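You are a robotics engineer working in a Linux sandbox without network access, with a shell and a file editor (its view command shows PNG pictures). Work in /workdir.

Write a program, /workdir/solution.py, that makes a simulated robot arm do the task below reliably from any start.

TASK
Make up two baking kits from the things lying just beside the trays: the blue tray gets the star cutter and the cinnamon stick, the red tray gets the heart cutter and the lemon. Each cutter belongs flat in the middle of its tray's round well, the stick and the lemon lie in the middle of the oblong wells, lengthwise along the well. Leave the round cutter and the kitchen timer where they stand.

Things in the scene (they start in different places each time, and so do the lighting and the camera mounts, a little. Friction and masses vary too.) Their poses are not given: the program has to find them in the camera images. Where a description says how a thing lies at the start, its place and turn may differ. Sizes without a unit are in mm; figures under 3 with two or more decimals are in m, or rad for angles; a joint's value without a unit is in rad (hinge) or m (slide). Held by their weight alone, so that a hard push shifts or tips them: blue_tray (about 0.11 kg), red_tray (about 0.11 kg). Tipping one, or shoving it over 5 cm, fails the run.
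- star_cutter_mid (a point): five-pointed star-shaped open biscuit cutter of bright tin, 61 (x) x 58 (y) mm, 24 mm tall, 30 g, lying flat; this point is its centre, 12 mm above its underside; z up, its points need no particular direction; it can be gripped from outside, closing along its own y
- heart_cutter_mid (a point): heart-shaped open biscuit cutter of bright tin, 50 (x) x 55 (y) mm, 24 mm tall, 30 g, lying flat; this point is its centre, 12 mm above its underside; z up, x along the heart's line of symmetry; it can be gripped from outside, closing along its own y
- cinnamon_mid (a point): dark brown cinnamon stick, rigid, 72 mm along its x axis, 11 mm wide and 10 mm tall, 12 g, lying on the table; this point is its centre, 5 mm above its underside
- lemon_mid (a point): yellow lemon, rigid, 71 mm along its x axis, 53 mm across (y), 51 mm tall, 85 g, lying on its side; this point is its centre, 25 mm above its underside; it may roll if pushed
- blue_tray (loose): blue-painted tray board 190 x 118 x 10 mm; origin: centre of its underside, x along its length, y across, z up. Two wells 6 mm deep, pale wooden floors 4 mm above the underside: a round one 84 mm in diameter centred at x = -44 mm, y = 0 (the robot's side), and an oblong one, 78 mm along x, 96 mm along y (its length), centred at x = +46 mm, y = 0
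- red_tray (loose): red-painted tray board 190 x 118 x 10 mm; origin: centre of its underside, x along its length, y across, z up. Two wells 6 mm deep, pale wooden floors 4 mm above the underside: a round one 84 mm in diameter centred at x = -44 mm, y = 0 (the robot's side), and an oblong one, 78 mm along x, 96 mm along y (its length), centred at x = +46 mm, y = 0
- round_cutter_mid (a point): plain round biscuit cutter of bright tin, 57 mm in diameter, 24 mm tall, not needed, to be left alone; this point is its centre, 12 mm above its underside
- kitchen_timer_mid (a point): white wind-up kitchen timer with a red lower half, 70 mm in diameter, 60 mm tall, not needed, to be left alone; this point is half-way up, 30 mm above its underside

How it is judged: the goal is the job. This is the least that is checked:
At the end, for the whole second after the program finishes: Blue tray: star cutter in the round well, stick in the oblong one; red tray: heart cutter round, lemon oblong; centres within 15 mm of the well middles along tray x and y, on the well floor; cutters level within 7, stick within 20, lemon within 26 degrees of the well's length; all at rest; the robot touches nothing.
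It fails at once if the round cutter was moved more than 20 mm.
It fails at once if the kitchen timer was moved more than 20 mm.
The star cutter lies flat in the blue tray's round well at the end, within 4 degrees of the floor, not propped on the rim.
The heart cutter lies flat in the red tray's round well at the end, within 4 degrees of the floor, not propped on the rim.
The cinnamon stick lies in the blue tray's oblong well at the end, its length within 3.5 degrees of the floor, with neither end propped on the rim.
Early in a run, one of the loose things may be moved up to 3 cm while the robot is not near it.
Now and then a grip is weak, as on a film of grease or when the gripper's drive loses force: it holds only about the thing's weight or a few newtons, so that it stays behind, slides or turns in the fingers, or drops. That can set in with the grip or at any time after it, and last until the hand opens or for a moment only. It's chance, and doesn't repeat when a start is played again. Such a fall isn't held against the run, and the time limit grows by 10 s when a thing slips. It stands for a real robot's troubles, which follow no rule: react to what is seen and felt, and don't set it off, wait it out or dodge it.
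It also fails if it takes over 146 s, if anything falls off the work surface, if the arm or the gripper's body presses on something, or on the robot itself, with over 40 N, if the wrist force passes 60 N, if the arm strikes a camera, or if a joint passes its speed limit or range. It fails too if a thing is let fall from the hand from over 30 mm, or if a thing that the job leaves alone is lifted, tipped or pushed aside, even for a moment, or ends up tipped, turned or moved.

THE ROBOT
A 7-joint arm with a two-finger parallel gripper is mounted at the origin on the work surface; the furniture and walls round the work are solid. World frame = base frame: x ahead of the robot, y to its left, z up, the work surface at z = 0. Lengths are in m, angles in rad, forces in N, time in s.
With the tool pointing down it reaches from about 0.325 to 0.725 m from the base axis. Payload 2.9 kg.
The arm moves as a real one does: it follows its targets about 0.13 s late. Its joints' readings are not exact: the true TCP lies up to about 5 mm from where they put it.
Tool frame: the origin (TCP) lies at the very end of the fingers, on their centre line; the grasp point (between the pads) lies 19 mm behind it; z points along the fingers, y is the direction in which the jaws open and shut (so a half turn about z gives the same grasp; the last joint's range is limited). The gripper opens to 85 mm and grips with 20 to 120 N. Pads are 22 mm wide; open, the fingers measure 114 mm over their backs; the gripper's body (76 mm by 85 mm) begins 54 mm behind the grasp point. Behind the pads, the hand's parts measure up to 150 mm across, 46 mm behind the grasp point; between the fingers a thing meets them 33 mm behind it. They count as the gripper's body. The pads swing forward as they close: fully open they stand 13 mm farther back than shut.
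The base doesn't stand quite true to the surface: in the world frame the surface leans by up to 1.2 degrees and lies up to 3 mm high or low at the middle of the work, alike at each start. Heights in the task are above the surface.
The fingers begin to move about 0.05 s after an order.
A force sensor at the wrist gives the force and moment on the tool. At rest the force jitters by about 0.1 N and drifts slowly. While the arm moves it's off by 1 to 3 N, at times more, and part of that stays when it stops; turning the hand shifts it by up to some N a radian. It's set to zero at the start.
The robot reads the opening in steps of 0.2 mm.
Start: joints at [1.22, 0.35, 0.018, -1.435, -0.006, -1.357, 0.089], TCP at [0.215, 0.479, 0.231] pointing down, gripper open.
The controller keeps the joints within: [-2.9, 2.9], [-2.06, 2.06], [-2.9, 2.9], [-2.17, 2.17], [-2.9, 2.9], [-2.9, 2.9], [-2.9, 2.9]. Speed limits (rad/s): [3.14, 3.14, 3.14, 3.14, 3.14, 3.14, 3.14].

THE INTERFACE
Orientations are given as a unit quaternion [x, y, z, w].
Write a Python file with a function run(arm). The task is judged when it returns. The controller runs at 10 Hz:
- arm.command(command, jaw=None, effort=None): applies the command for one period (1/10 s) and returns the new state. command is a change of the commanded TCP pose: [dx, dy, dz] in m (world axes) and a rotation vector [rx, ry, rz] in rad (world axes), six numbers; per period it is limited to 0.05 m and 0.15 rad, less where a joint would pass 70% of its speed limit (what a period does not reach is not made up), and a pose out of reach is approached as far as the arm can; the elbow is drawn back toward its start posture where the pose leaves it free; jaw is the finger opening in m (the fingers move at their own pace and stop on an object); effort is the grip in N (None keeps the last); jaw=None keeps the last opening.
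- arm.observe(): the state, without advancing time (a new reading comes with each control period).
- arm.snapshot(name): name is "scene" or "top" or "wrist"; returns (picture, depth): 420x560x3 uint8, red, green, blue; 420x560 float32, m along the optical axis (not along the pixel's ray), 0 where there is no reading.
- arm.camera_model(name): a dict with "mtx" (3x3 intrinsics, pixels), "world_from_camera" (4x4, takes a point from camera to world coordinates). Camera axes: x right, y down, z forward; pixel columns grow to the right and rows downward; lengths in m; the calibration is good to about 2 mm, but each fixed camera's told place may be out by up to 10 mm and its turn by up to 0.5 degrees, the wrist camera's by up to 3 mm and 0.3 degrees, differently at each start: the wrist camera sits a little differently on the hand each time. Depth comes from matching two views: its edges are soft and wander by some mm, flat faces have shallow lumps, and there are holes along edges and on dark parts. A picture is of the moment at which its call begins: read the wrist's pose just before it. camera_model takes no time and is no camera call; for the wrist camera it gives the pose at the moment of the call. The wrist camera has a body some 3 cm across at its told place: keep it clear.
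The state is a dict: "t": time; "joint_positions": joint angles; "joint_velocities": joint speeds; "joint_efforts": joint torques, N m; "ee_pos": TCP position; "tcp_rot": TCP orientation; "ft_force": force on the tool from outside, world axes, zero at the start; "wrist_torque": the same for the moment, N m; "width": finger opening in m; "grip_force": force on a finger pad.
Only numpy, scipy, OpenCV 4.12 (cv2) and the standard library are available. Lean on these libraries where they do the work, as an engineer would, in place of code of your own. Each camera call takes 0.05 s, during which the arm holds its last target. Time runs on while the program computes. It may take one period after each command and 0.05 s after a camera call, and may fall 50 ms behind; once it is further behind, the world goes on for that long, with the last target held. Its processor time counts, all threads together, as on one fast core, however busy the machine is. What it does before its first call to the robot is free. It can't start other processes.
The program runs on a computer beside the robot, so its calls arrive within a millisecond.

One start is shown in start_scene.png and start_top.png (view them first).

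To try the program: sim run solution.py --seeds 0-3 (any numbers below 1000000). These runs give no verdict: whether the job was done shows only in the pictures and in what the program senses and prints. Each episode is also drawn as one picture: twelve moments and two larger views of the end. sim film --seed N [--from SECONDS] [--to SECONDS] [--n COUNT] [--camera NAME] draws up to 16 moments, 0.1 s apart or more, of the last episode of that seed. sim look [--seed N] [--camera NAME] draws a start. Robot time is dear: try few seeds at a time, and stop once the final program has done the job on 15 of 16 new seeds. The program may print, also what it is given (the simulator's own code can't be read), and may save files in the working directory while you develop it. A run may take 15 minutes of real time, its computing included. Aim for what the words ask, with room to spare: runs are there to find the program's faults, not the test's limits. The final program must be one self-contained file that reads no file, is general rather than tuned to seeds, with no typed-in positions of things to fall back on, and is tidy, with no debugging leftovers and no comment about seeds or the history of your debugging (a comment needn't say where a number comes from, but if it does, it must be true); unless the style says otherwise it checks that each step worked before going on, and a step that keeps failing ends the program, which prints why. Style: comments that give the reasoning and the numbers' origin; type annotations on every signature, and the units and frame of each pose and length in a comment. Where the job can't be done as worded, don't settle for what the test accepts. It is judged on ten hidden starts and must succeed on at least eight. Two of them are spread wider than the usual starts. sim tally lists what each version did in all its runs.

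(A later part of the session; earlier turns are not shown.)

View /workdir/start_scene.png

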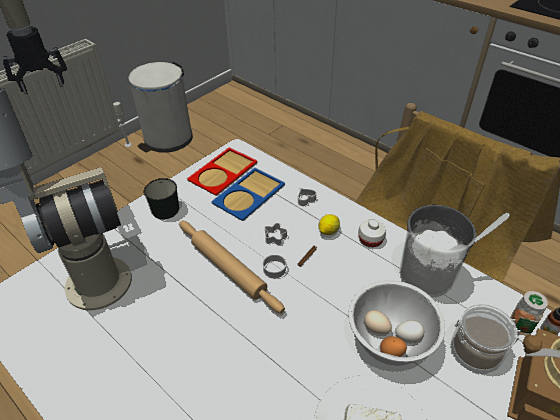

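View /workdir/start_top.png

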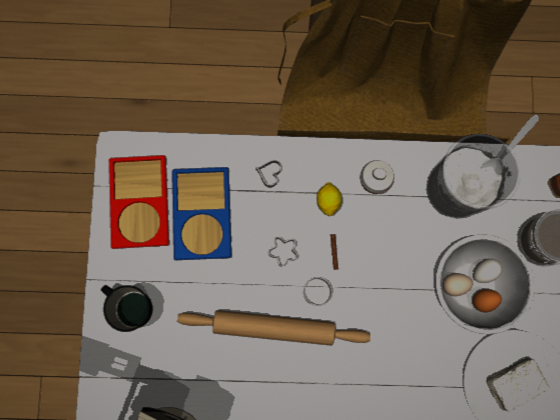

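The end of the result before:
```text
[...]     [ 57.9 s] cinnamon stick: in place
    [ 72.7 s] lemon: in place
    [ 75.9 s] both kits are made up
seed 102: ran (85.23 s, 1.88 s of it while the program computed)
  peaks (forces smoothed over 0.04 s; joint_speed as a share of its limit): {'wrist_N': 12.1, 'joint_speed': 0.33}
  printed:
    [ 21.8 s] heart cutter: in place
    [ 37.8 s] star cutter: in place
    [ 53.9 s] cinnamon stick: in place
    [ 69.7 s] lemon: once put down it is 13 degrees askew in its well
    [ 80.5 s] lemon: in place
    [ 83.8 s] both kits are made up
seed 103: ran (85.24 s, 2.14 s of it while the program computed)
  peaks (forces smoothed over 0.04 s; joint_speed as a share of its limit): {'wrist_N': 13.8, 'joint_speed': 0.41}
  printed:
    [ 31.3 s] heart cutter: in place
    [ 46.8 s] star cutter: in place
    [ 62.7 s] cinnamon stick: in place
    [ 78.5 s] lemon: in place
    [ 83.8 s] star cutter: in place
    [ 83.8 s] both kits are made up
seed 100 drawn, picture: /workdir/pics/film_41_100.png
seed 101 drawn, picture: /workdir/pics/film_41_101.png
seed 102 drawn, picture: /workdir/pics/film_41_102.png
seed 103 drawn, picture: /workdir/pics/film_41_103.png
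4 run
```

```bash
cd /workdir; md5sum solution.py; sim film --seed 100 --n 2 --camera top; python3 -c "
import cv2,glob,os;print(cv2.imread(max(glob.glob('pics/*'),key=os.path.getmtime)).shape)"
cat > chk.py <<'E'
import cv2,glob,os,sys,subprocess,numpy as np
rows=[]
for s in sys.argv[1:]:
    f=cv2.imread(max(glob.glob(f'pics/film_*_{s}.png'),key=os.path.getmtime))[675:]
    p=subprocess.run(f'sim film --seed {s} --n 2 --camera top',shell=True,capture_output=True,text=True).stdout.split()[-1]
    t=cv2.imread(p);w=t.shape[0]*4//3;a,b=t[:,:w],t[:,w:2*w]
    g=lambda x:cv2.cvtColor(cv2.resize(x,(1000,750),interpolation=cv2.INTER_CUBIC),cv2.COLOR_BGR2GRAY)[170:620,140:940]
    rows.append(np.hstack([f[:,:600],np.dstack([g(a),g(a),g(b)])]))
cv2.imwrite('m.png',np.vstack(rows))
E
python3 chk.py 100 101 102 103
```

View /workdir/m.png

```text
8e45a472b7c6fedab212b7b78f5a0c00  solution.py
picture: /workdir/pics/part_3_100.png
(450, 1200, 3)
```

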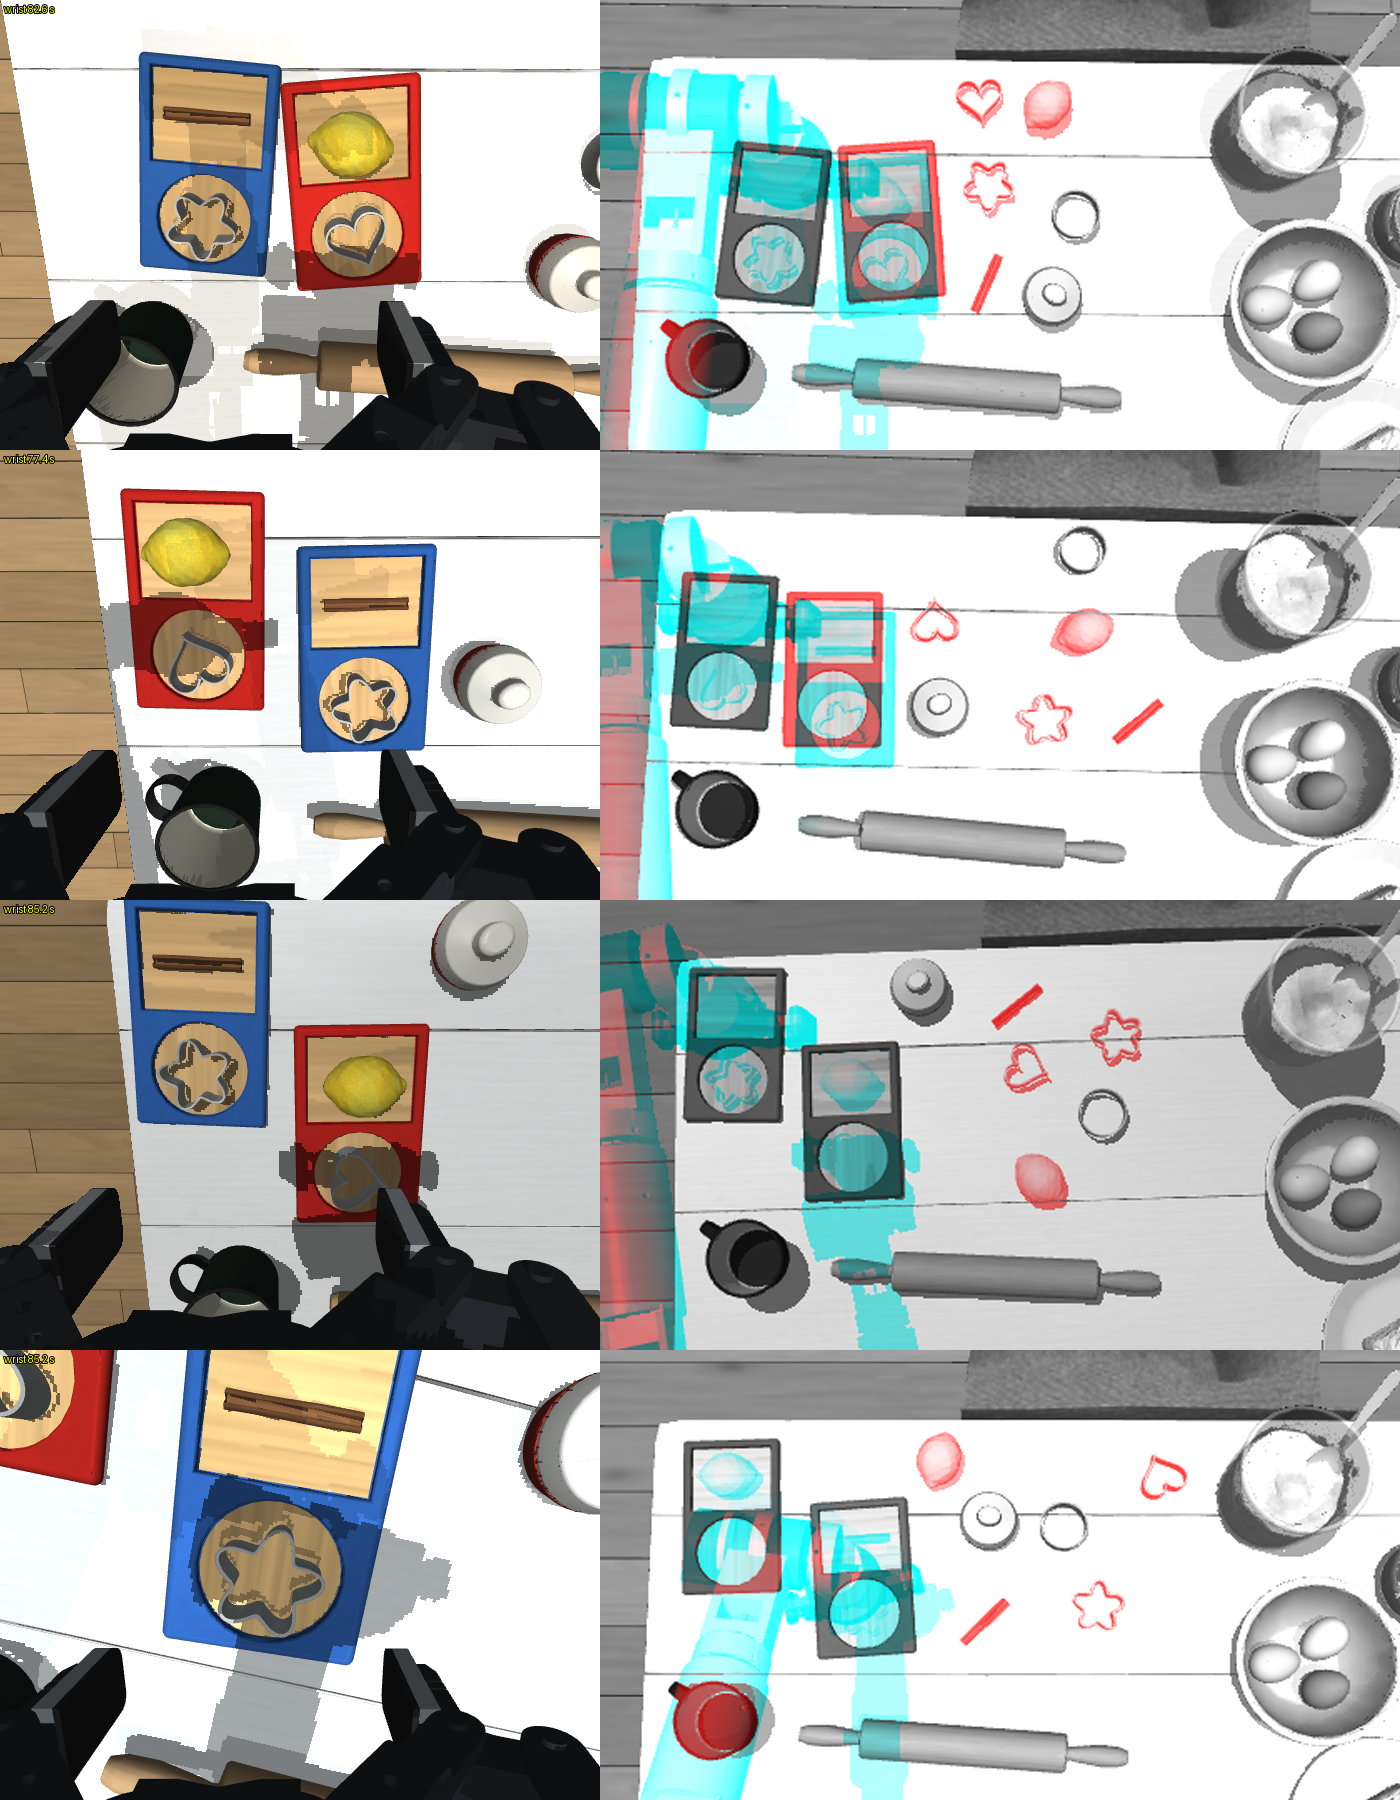

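```bash
cd /workdir; sed 's/--n 2/--n 2 --from 0 --to 12/; s/m.png/early.png/' chk.py > chk2.py; python3 chk2.py 100 101; sim run solution.py --seeds 104-107; python3 chk.py 104 105 106 107
```

View /workdir/early.png

View /workdir/m.png

```text
seed 104: ran (80.07 s, 1.82 s of it while the program computed)
  peaks (forces smoothed over 0.04 s; joint_speed as a share of its limit): {'wrist_N': 10.67, 'joint_speed': 0.38}
  printed:
    [ 25.6 s] heart cutter: in place
    [ 41.1 s] star cutter: in place
    [ 57.9 s] cinnamon stick: in place
    [ 75.9 s] lemon: in place
    [ 78.6 s] both kits are made up
seed 105: ran (95.29 s, 2.14 s of it while the program computed)
  peaks (forces smoothed over 0.04 s; joint_speed as a share of its limit): {'wrist_N': 12.13, 'joint_speed': 0.52}
  printed:
    [ 24.3 s] heart cutter: in place
    [ 40.8 s] star cutter: in place
    [ 57.5 s] cinnamon stick: in place
    [ 73.9 s] lemon: the grip gave as it was lifted
    [ 90.0 s] lemon: in place
    [ 93.8 s] both kits are made up
seed 106: ran (83.44 s, 2.49 s of it while the program computed)
  peaks (forces smoothed over 0.04 s; joint_speed as a share of its limit): {'wrist_N': 10.4, 'joint_speed': 0.53}
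  printed:
    [ 24.1 s] heart cutter: in place
    [ 43.2 s] star cutter: in place
    [ 60.7 s] cinnamon stick: in place
    [ 78.6 s] lemon: in place
    [ 82.0 s] both kits are made up
seed 107: ran (82.06 s, 2.11 s of it while the program computed)
  peaks (forces smoothed over 0.04 s; joint_speed as a share of its limit): {'wrist_N': 12.14, 'joint_speed': 0.52}
  printed:
    [ 19.3 s] heart cutter: in place
    [ 35.9 s] star cutter: in place
    [ 52.2 s] cinnamon stick: in place
    [ 65.7 s] lemon: once put down it is 17 degrees askew in its well
    [ 77.3 s] lemon: in place
    [ 80.6 s] both kits are made up
seed 104 drawn, picture: /workdir/pics/film_45_104.png
seed 105 drawn, picture: /workdir/pics/film_45_105.png
seed 106 drawn, picture: /workdir/pics/film_45_106.png
seed 107 drawn, picture: /workdir/pics/film_45_107.png
4 run
```

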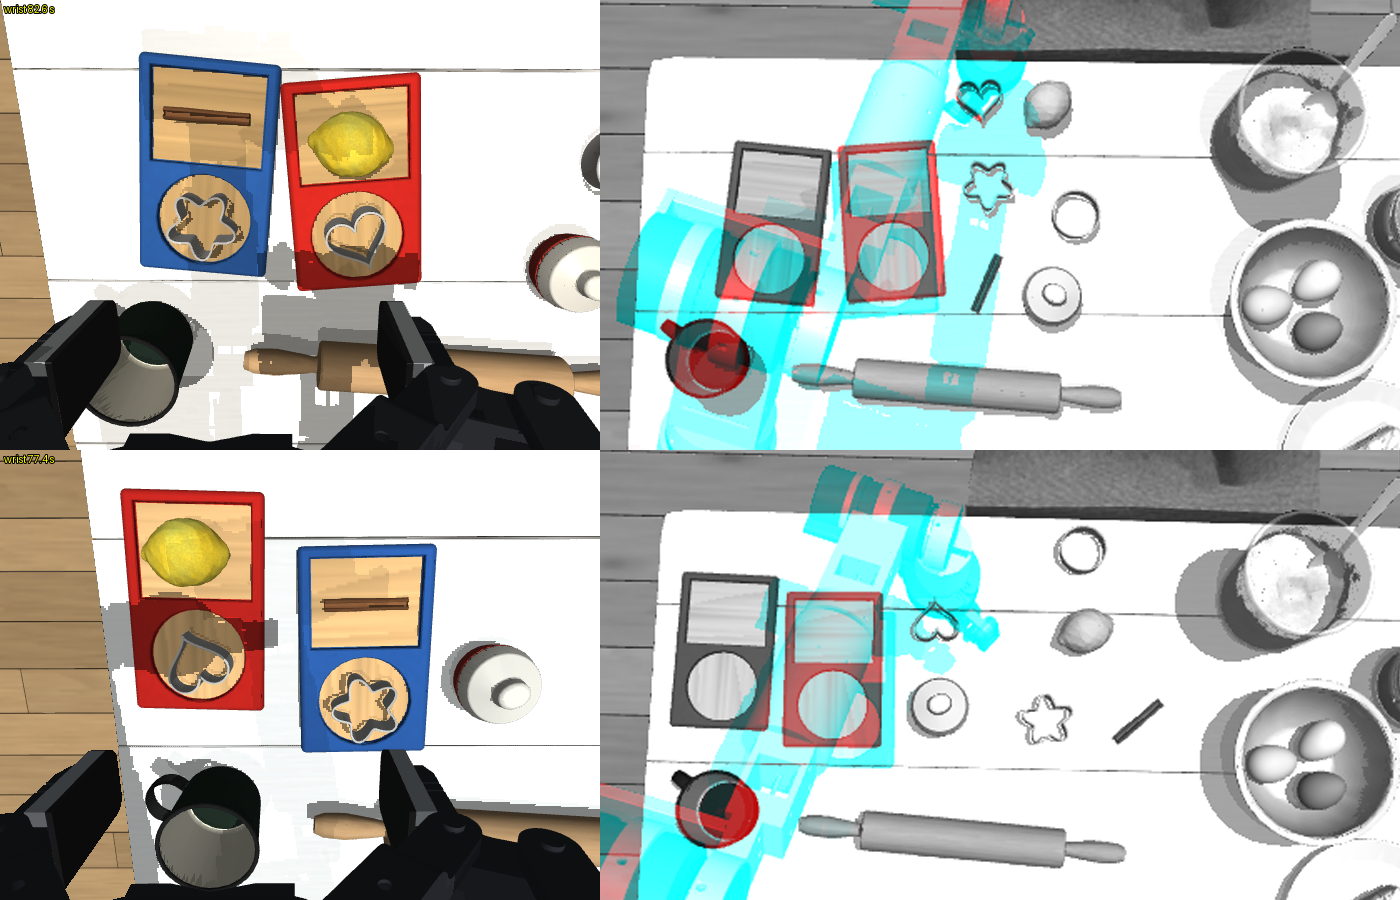

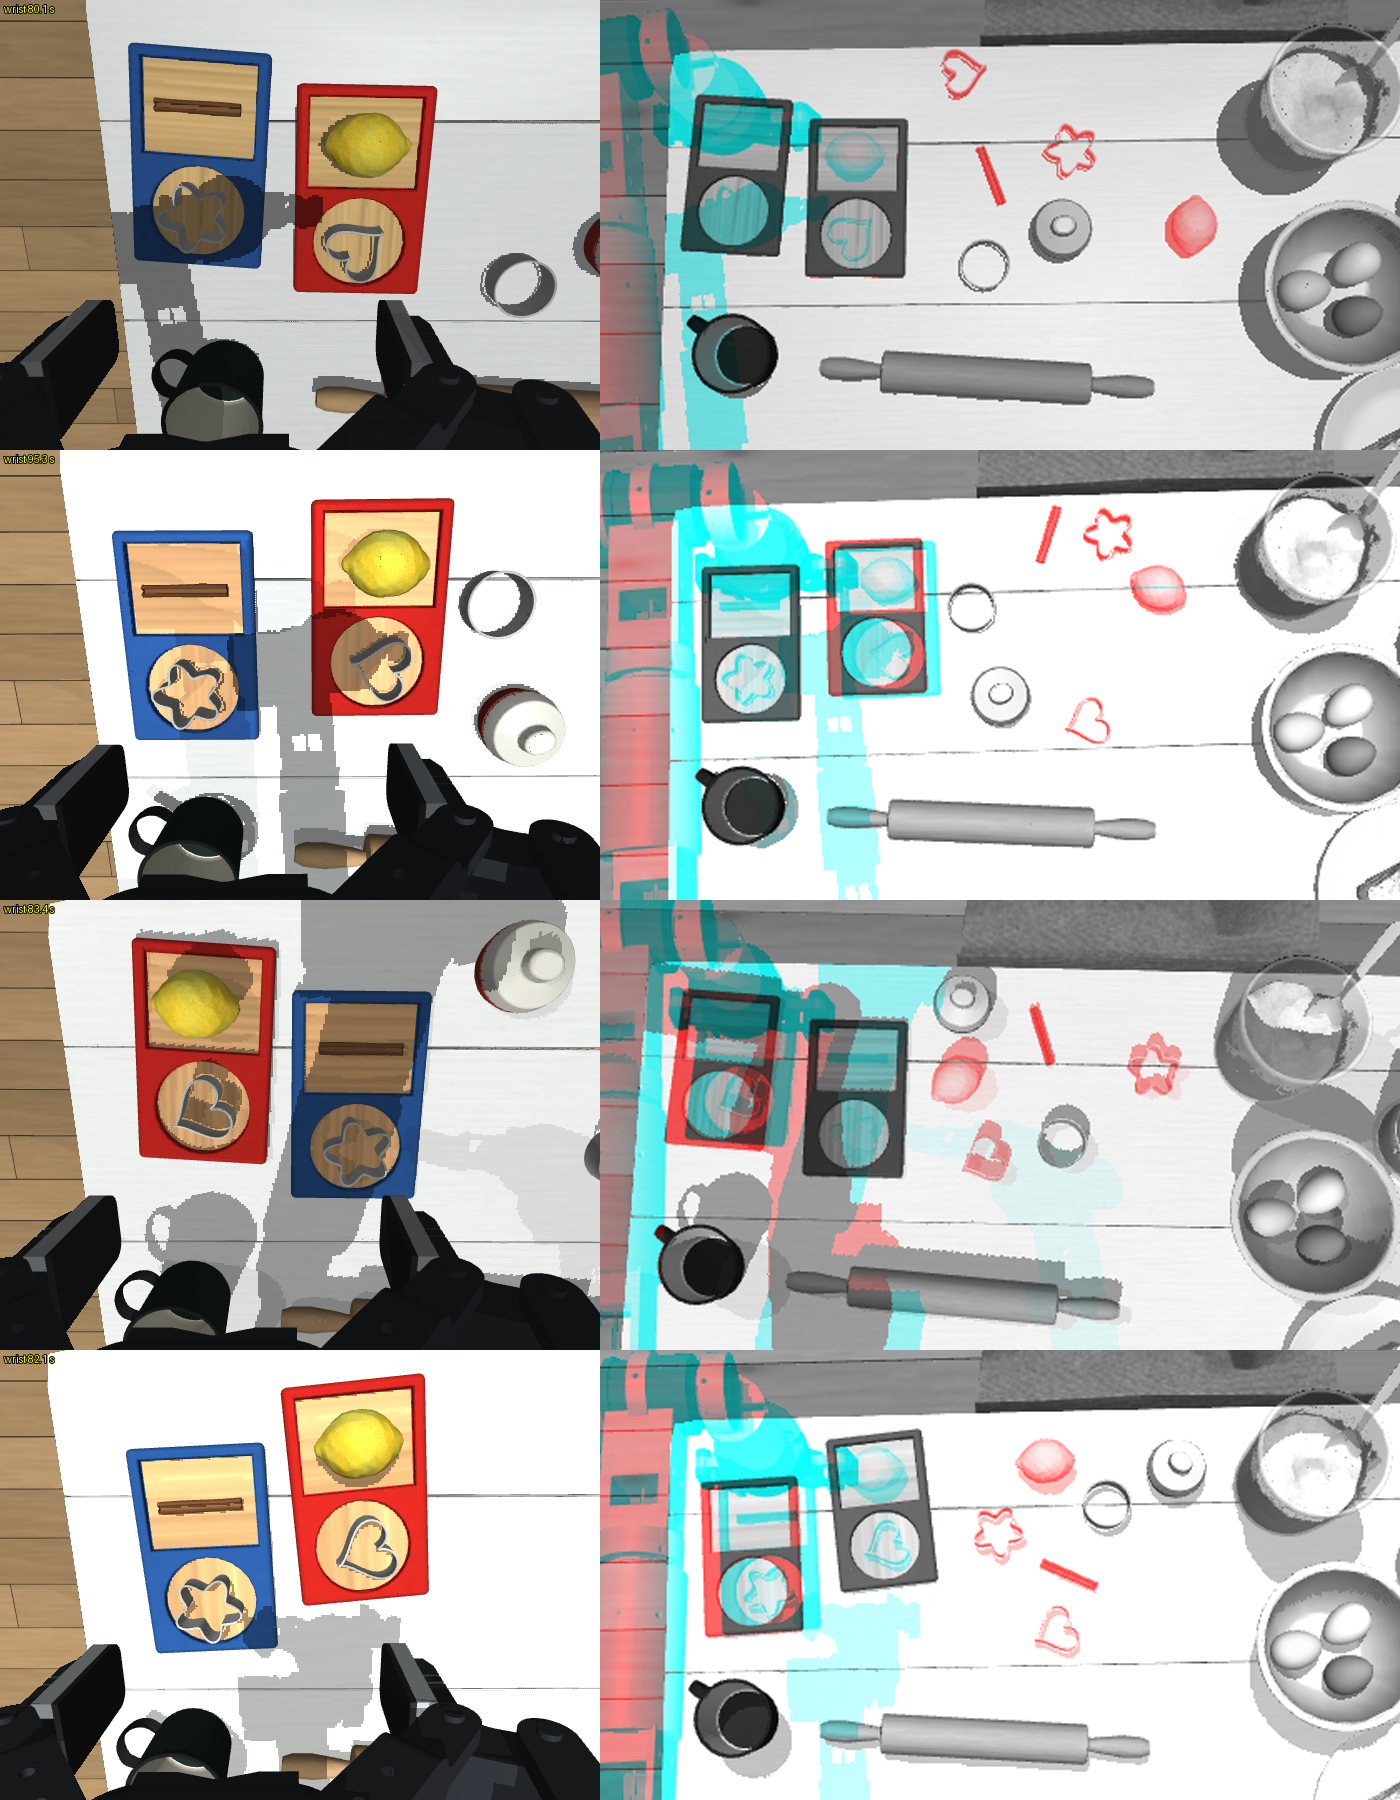

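```bash
cd /workdir; sim run solution.py --seeds 108-111; python3 chk.py 108 109 110 111; cp m.png m1.png; sim run solution.py --seeds 112-115; python3 chk.py 112 113 114 115
```

View /workdir/m1.png

View /workdir/m.png

```text
seed 108: ran (81.15 s, 2.5 s of it while the program computed)
  peaks (forces smoothed over 0.04 s; joint_speed as a share of its limit): {'wrist_N': 12.81, 'joint_speed': 0.36}
  printed:
    [ 22.9 s] heart cutter: in place
    [ 40.6 s] star cutter: in place
    [ 46.9 s] cinnamon stick: the grip is 10 mm and 10 N, not about 11 mm and 30 N
    [ 61.9 s] cinnamon stick: in place
    [ 76.6 s] lemon: in place
    [ 79.7 s] both kits are made up
seed 109: ran (76.52 s, 1.67 s of it while the program computed)
  peaks (forces smoothed over 0.04 s; joint_speed as a share of its limit): {'wrist_N': 13.23, 'joint_speed': 0.41}
  printed:
    [ 24.6 s] heart cutter: in place
    [ 33.6 s] star cutter: it slid in the fingers on the way
    [ 38.5 s] star cutter: in place
    [ 53.3 s] cinnamon stick: in place
    [ 71.8 s] lemon: in place
    [ 75.1 s] both kits are made up
seed 110: ran (81.97 s, 2.12 s of it while the program computed)
  peaks (forces smoothed over 0.04 s; joint_speed as a share of its limit): {'wrist_N': 18.35, 'joint_speed': 0.39}
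  printed:
    [ 30.6 s] heart cutter: in place
    [ 45.2 s] star cutter: in place
    [ 61.6 s] cinnamon stick: in place
    [ 77.2 s] lemon: in place
    [ 80.5 s] both kits are made up
seed 111: ran (97.82 s, 2.32 s of it while the program computed)
  peaks (forces smoothed over 0.04 s; joint_speed as a share of its limit): {'wrist_N': 12.68, 'joint_speed': 0.48}
  printed:
    [ 22.6 s] heart cutter: in place
    [ 40.0 s] star cutter: in place
    [ 47.4 s] cinnamon stick: the grip is 10 mm and 0 N, not about 11 mm and 30 N
    [ 64.4 s] cinnamon stick: in place
    [ 77.0 s] lemon: the grip gave as it was lifted
    [ 93.1 s] lemon: in place
    [ 96.4 s] both kits are made up
seed 108 drawn, picture: /workdir/pics/film_49_108.png
seed 109 drawn, picture: /workdir/pics/film_49_109.png
seed 110 drawn, picture: /workdir/pics/film_49_110.png
seed 111 drawn, picture: /workdir/pics/film_49_111.png
4 run
seed 112: ran (75.28 s, 1.68 s of it while the program computed)
  peaks (forces smoothed over 0.04 s; joint_speed as a share of its limit): {'wrist_N': 10.95, 'joint_speed': 0.6}
  printed:
    [ 21.9 s] heart cutter: in place
    [ 38.1 s] star cutter: in place
    [ 53.2 s] cinnamon stick: in place
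    [ 70.6 s] lemon: in place
    [ 73.8 s] both kits are made up
seed 113: ran (73.79 s, 2.04 s of it while the program computed)
  peaks (forces smoothed over 0.04 s; joint_speed as a share of its limit): {'wrist_N': 13.49, 'joint_speed': 0.34}
  printed:
    [ 23.4 s] heart cutter: in place
    [ 39.1 s] star cutter: in place
    [ 55.4 s] cinnamon stick: in place
    [ 69.0 s] lemon: in place
    [ 72.3 s] both kits are made up
seed 114: ran (82.9 s, 3.1 s of it while the program computed)
  peaks (forces smoothed over 0.04 s; joint_speed as a share of its limit): {'wrist_N': 9.72, 'joint_speed': 0.54}
  printed:
    [ 23.5 s] heart cutter: in place
    [ 36.7 s] star cutter: in place
    [ 43.4 s] cinnamon stick: the grip is 10 mm and 11 N, not about 11 mm and 30 N
    [ 59.9 s] cinnamon stick: in place
    [ 78.2 s] lemon: in place
    [ 81.5 s] both kits are made up
seed 115: ran (81.35 s, 1.9 s of it while the program computed)
  peaks (forces smoothed over 0.04 s; joint_speed as a share of its limit): {'wrist_N': 11.76, 'joint_speed': 0.51}
  printed:
    [ 22.9 s] heart cutter: in place
    [ 37.1 s] star cutter: in place
    [ 53.9 s] cinnamon stick: in place
    [ 71.9 s] lemon: once put down it is 13 degrees askew in its well
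    [ 73.5 s] lemon: in place
    [ 79.9 s] lemon: in place
    [ 79.9 s] both kits are made up
seed 112 drawn, picture: /workdir/pics/film_53_112.png
seed 113 drawn, picture: /workdir/pics/film_53_113.png
seed 114 drawn, picture: /workdir/pics/film_53_114.png
seed 115 drawn, picture: /workdir/pics/film_53_115.png
4 run
```

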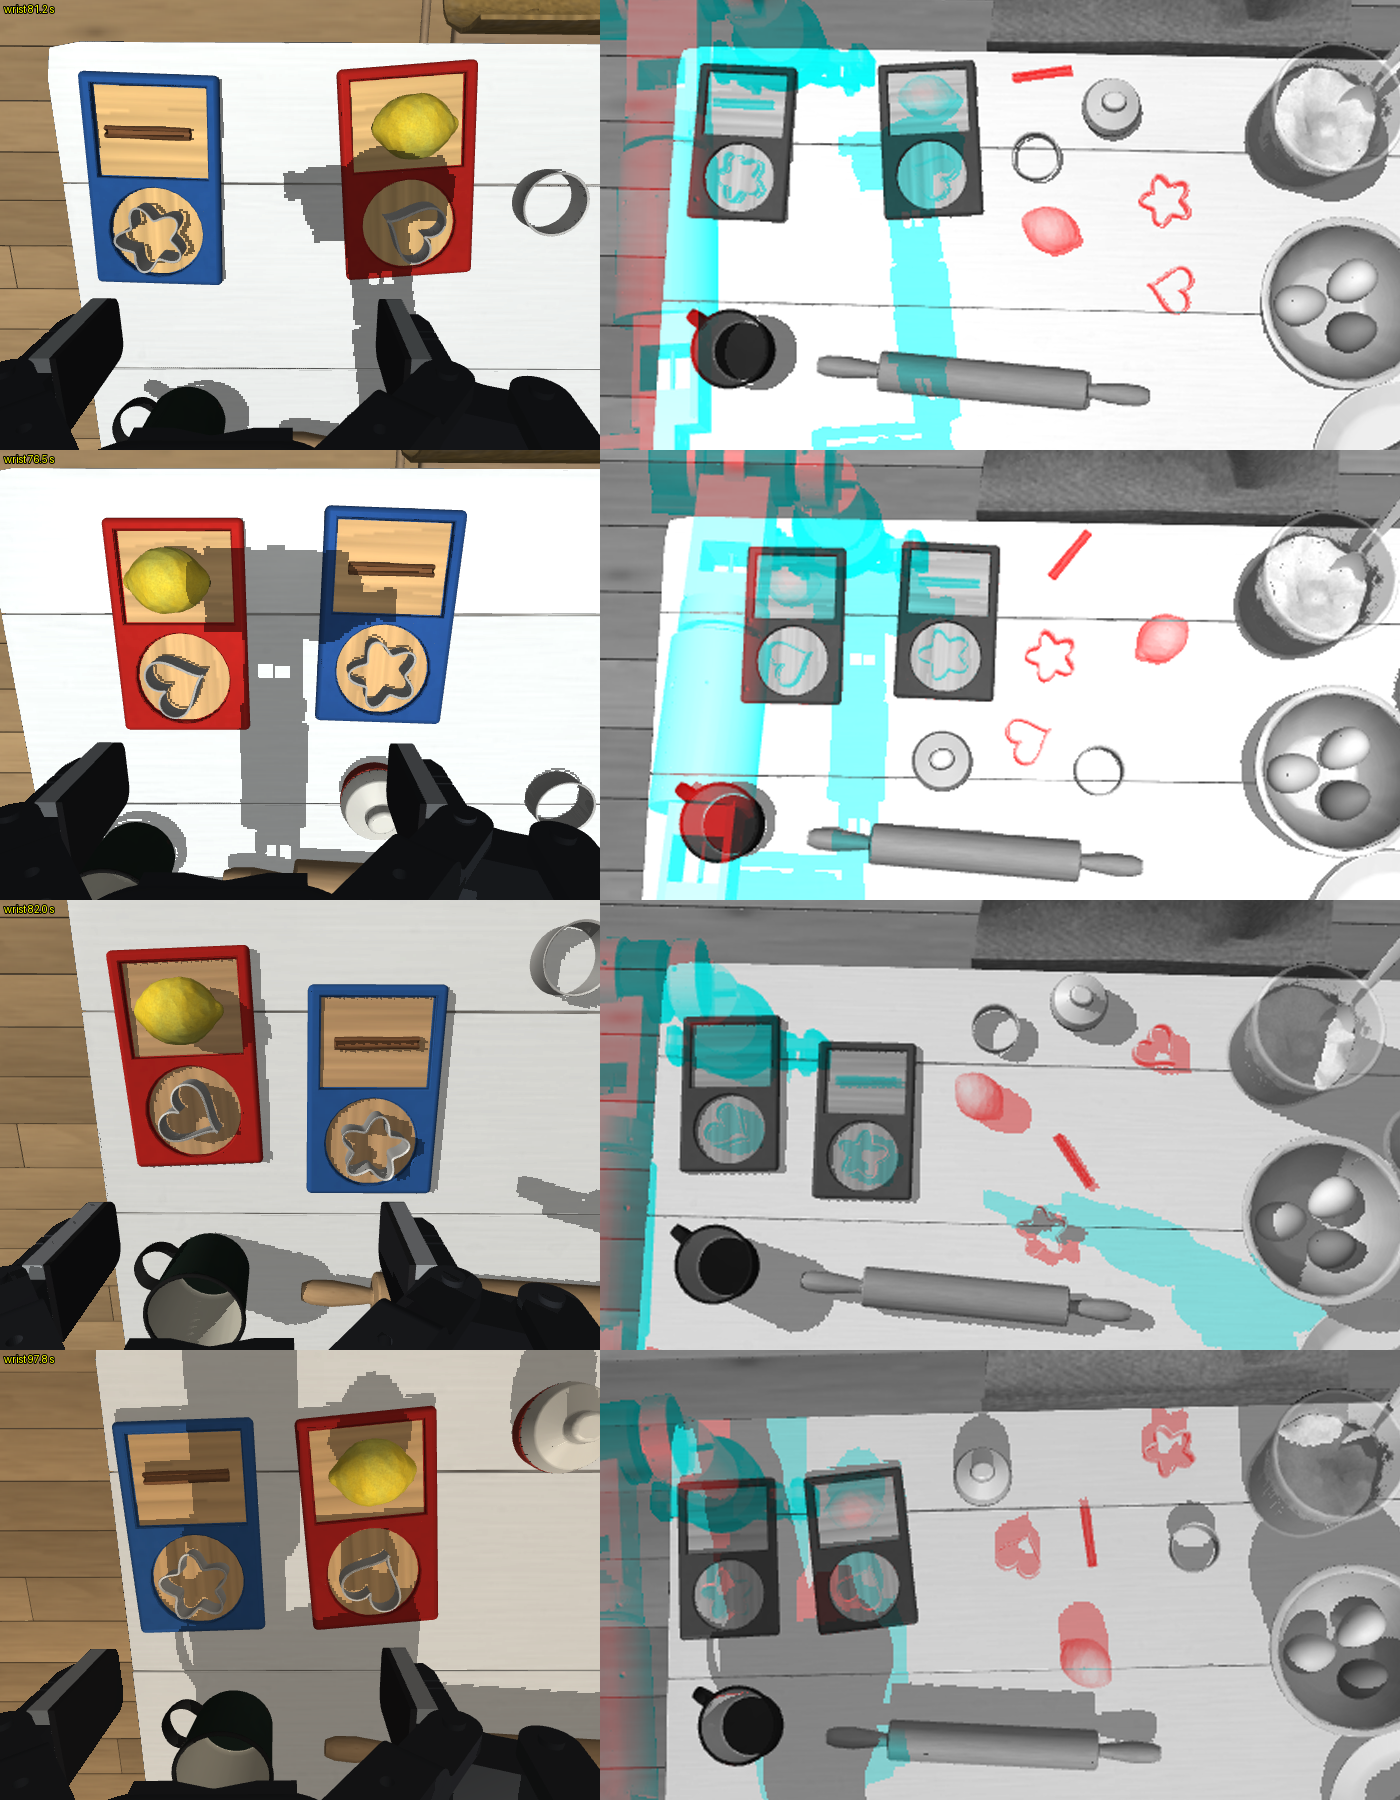

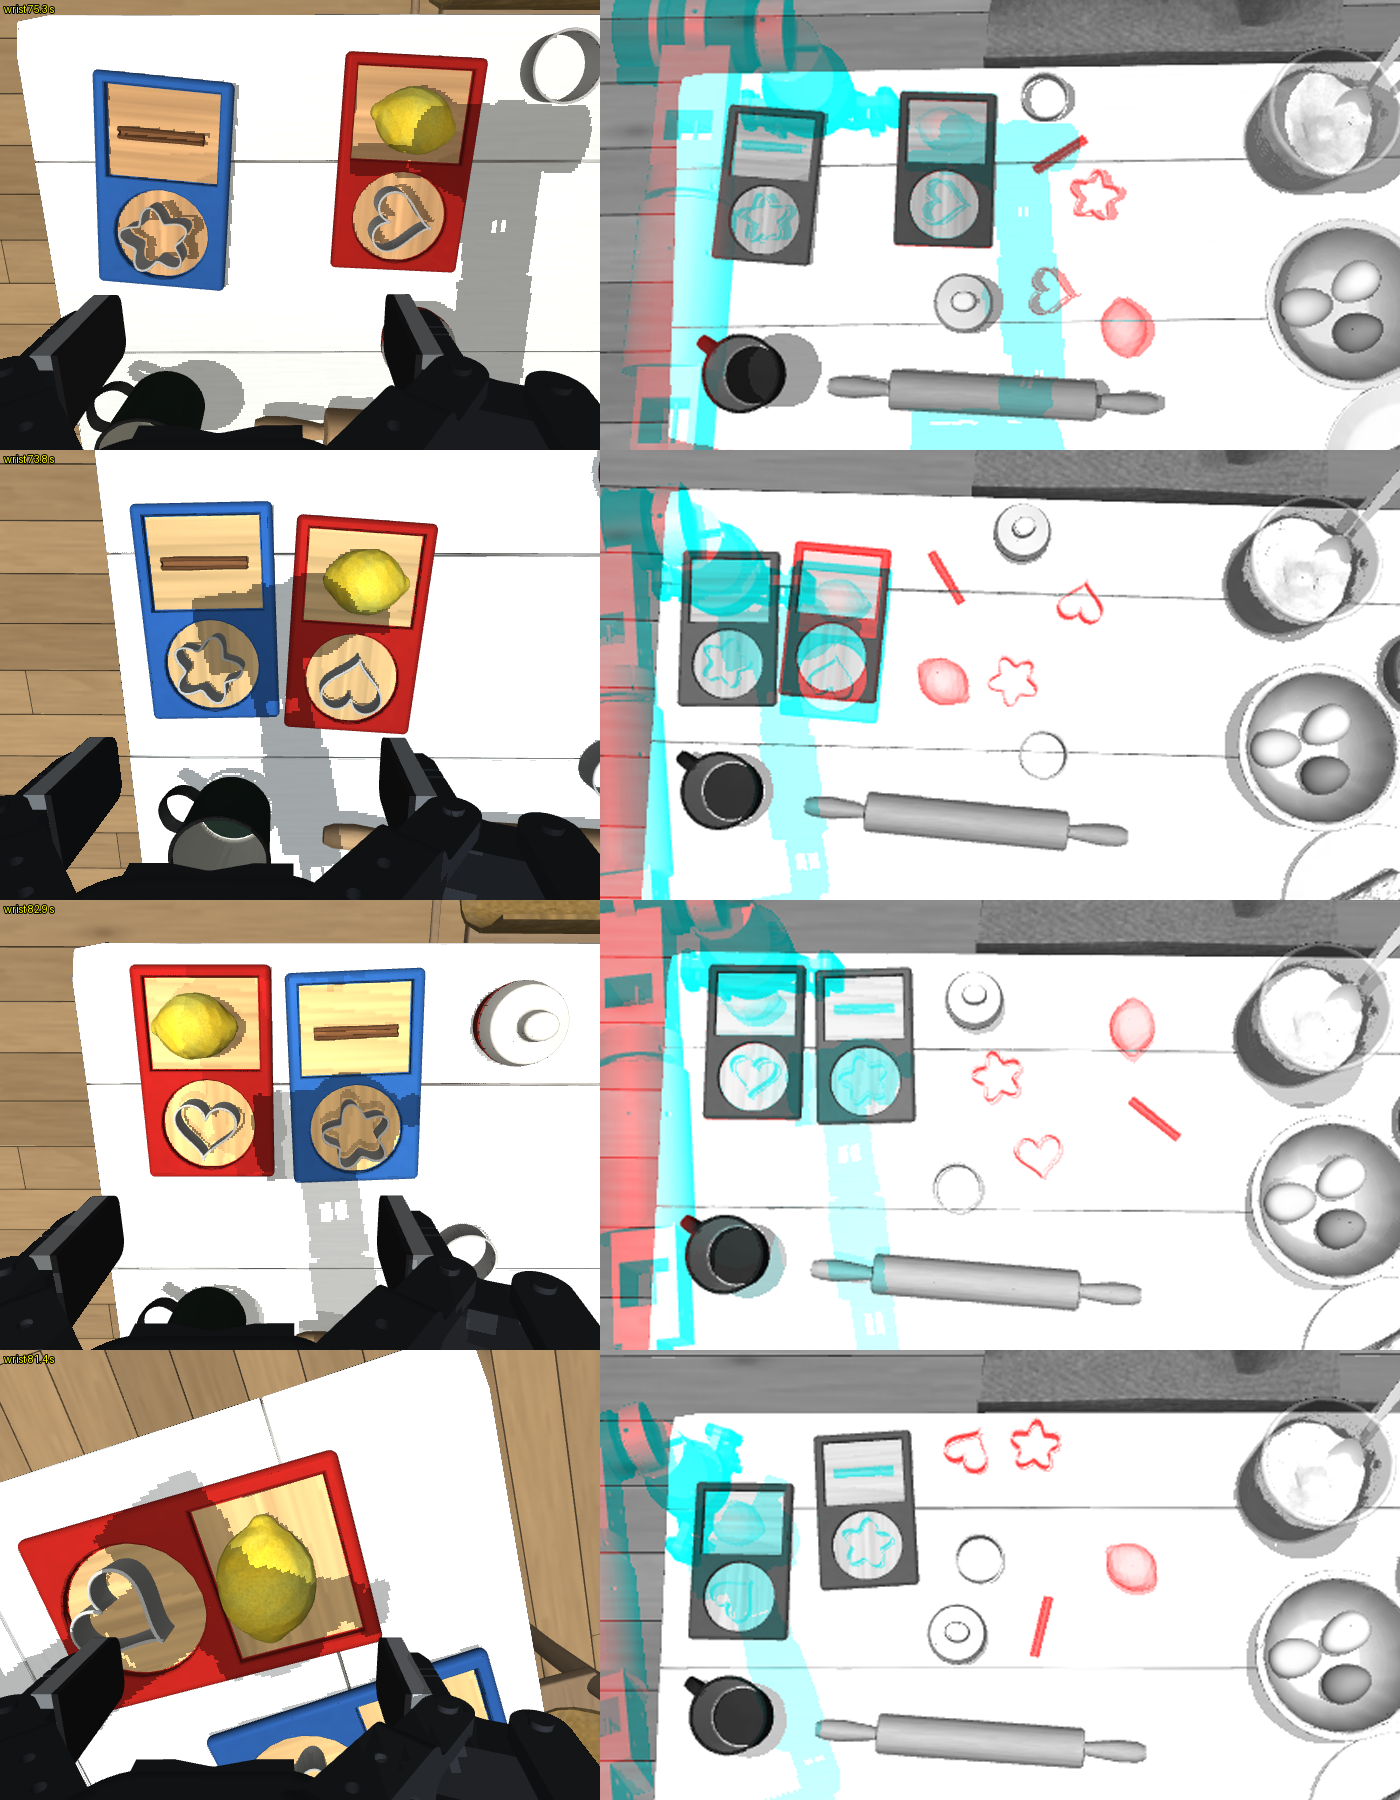

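```bash
cd /workdir; python3 chk2.py 105 106 107 113; md5sum solution.py; sim tally; python3 - <<'E'
import ast,re
s=open('solution.py').read();t=ast.parse(s)
print([f.name for f in ast.walk(t) if isinstance(f,ast.FunctionDef) and (f.returns is None or any(a.annotation is None and a.arg!='self' for a in f.args.args))])
print([f.name for f in ast.walk(t) if isinstance(f,(ast.FunctionDef,ast.ClassDef)) and len(re.findall(r'\b'+f.name+r'\b',s))<2], re.findall(r'seed|open\(|pickle|debug',s))
E
rm -rf d __pycache__; mkdir -p dev; mv a?.py p?.py e?.py chk*.py *_tail.py alt.py dev.py drop.py off.py v.py *.sh b0 b1 o[0-9]* m.png m1.png dev/; ls
```

View /workdir/early.png

```text
8e45a472b7c6fedab212b7b78f5a0c00  solution.py
versions 1-4: 7 runs
version 5, dev.py: 4 runs, on seeds 6-9; peak wrist force 13 N, highest fall 0 mm, largest shift of a thing to be left alone 0 mm
version 6, drop.py: 4 runs, on seeds 10-13; peak wrist force 18 N, highest fall 25 mm, largest shift of a thing to be left alone 0 mm
version 7, alt.py: 1 runs, on seeds 14; peak wrist force 6 N, highest fall 0 mm, largest shift of a thing to be left alone 0 mm
version 8, drop.py: 3 runs, on seeds 13,15-16; peak wrist force 7 N, highest fall 0 mm, largest shift of a thing to be left alone 0 mm
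version 9, alt.py: 1 runs, on seeds 14; peak wrist force 11 N, highest fall 0 mm, largest shift of a thing to be left alone 0 mm
version 10, drop.py: 3 runs, on seeds 13,15-16; peak wrist force 50 N, highest fall 16 mm, largest shift of a thing to be left alone 0 mm
version 11, drop.py: 3 runs, on seeds 16-18; peak wrist force 24 N, highest fall 22 mm, largest shift of a thing to be left alone 0 mm
version 12, dev.py: 7 runs, on seeds 2,17-18,20-23; peak wrist force 17 N, highest fall 9 mm, largest shift of a thing to be left alone 0 mm
version 13, drop.py: 1 runs, on seeds 19; peak wrist force 11 N, highest fall 10 mm, largest shift of a thing to be left alone 0 mm
version 14, drop.py: 2 runs, on seeds 19,24; peak wrist force 10 N, highest fall 9 mm, largest shift of a thing to be left alone 0 mm
version 15, drop.py: 1 runs, on seeds 19; peak wrist force 10 N, highest fall 10 mm, largest shift of a thing to be left alone 0 mm
version 16, solution.py as it stands: 16 runs, on seeds 100-115; peak wrist force 18 N, highest fall 0 mm, largest shift of a thing to be left alone 0 mm
[]
[] []
dev
early.png
pics
solution.py
start_scene.png
start_top.png
```

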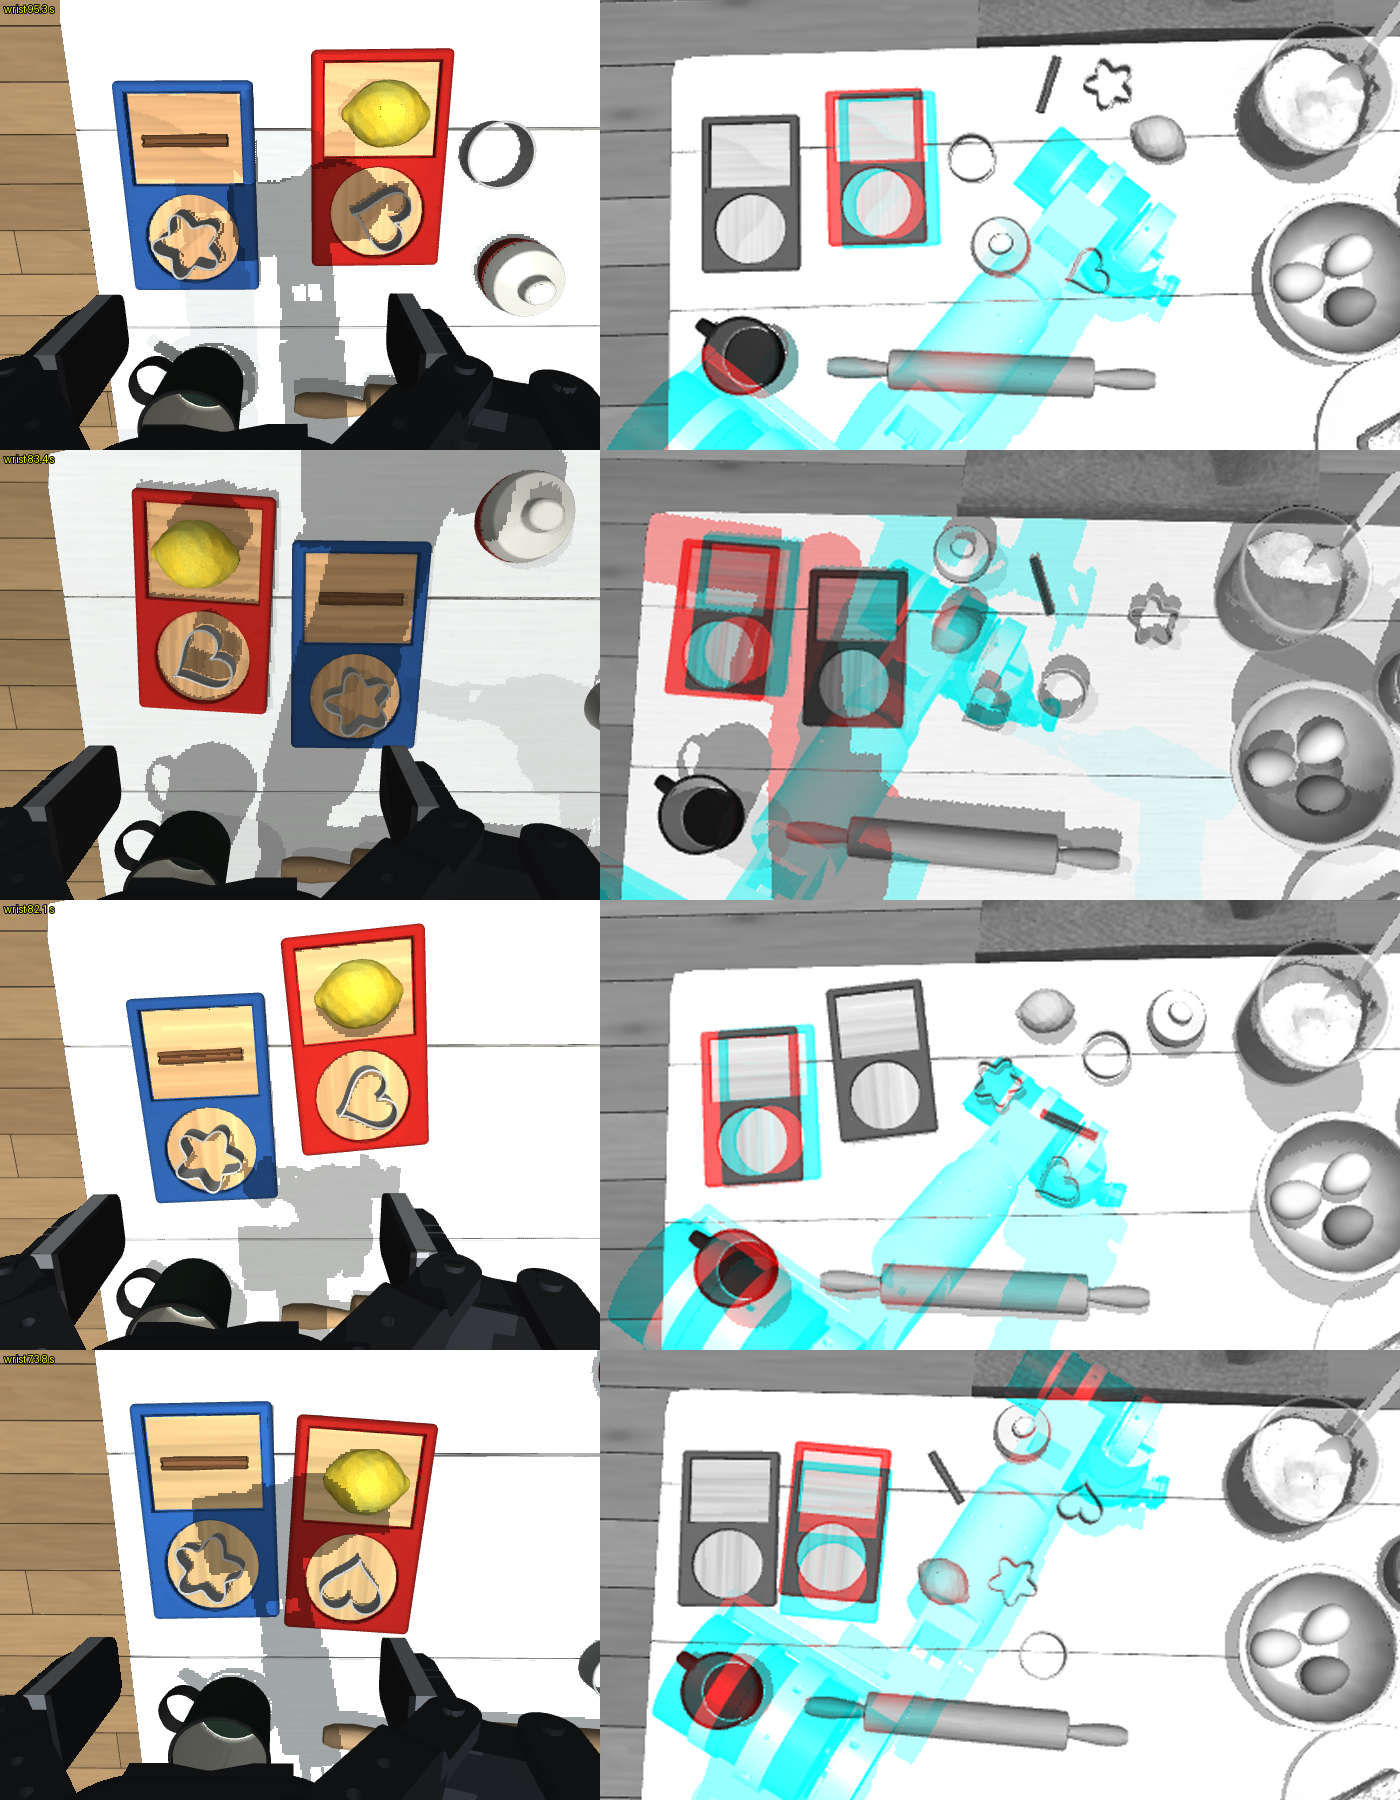

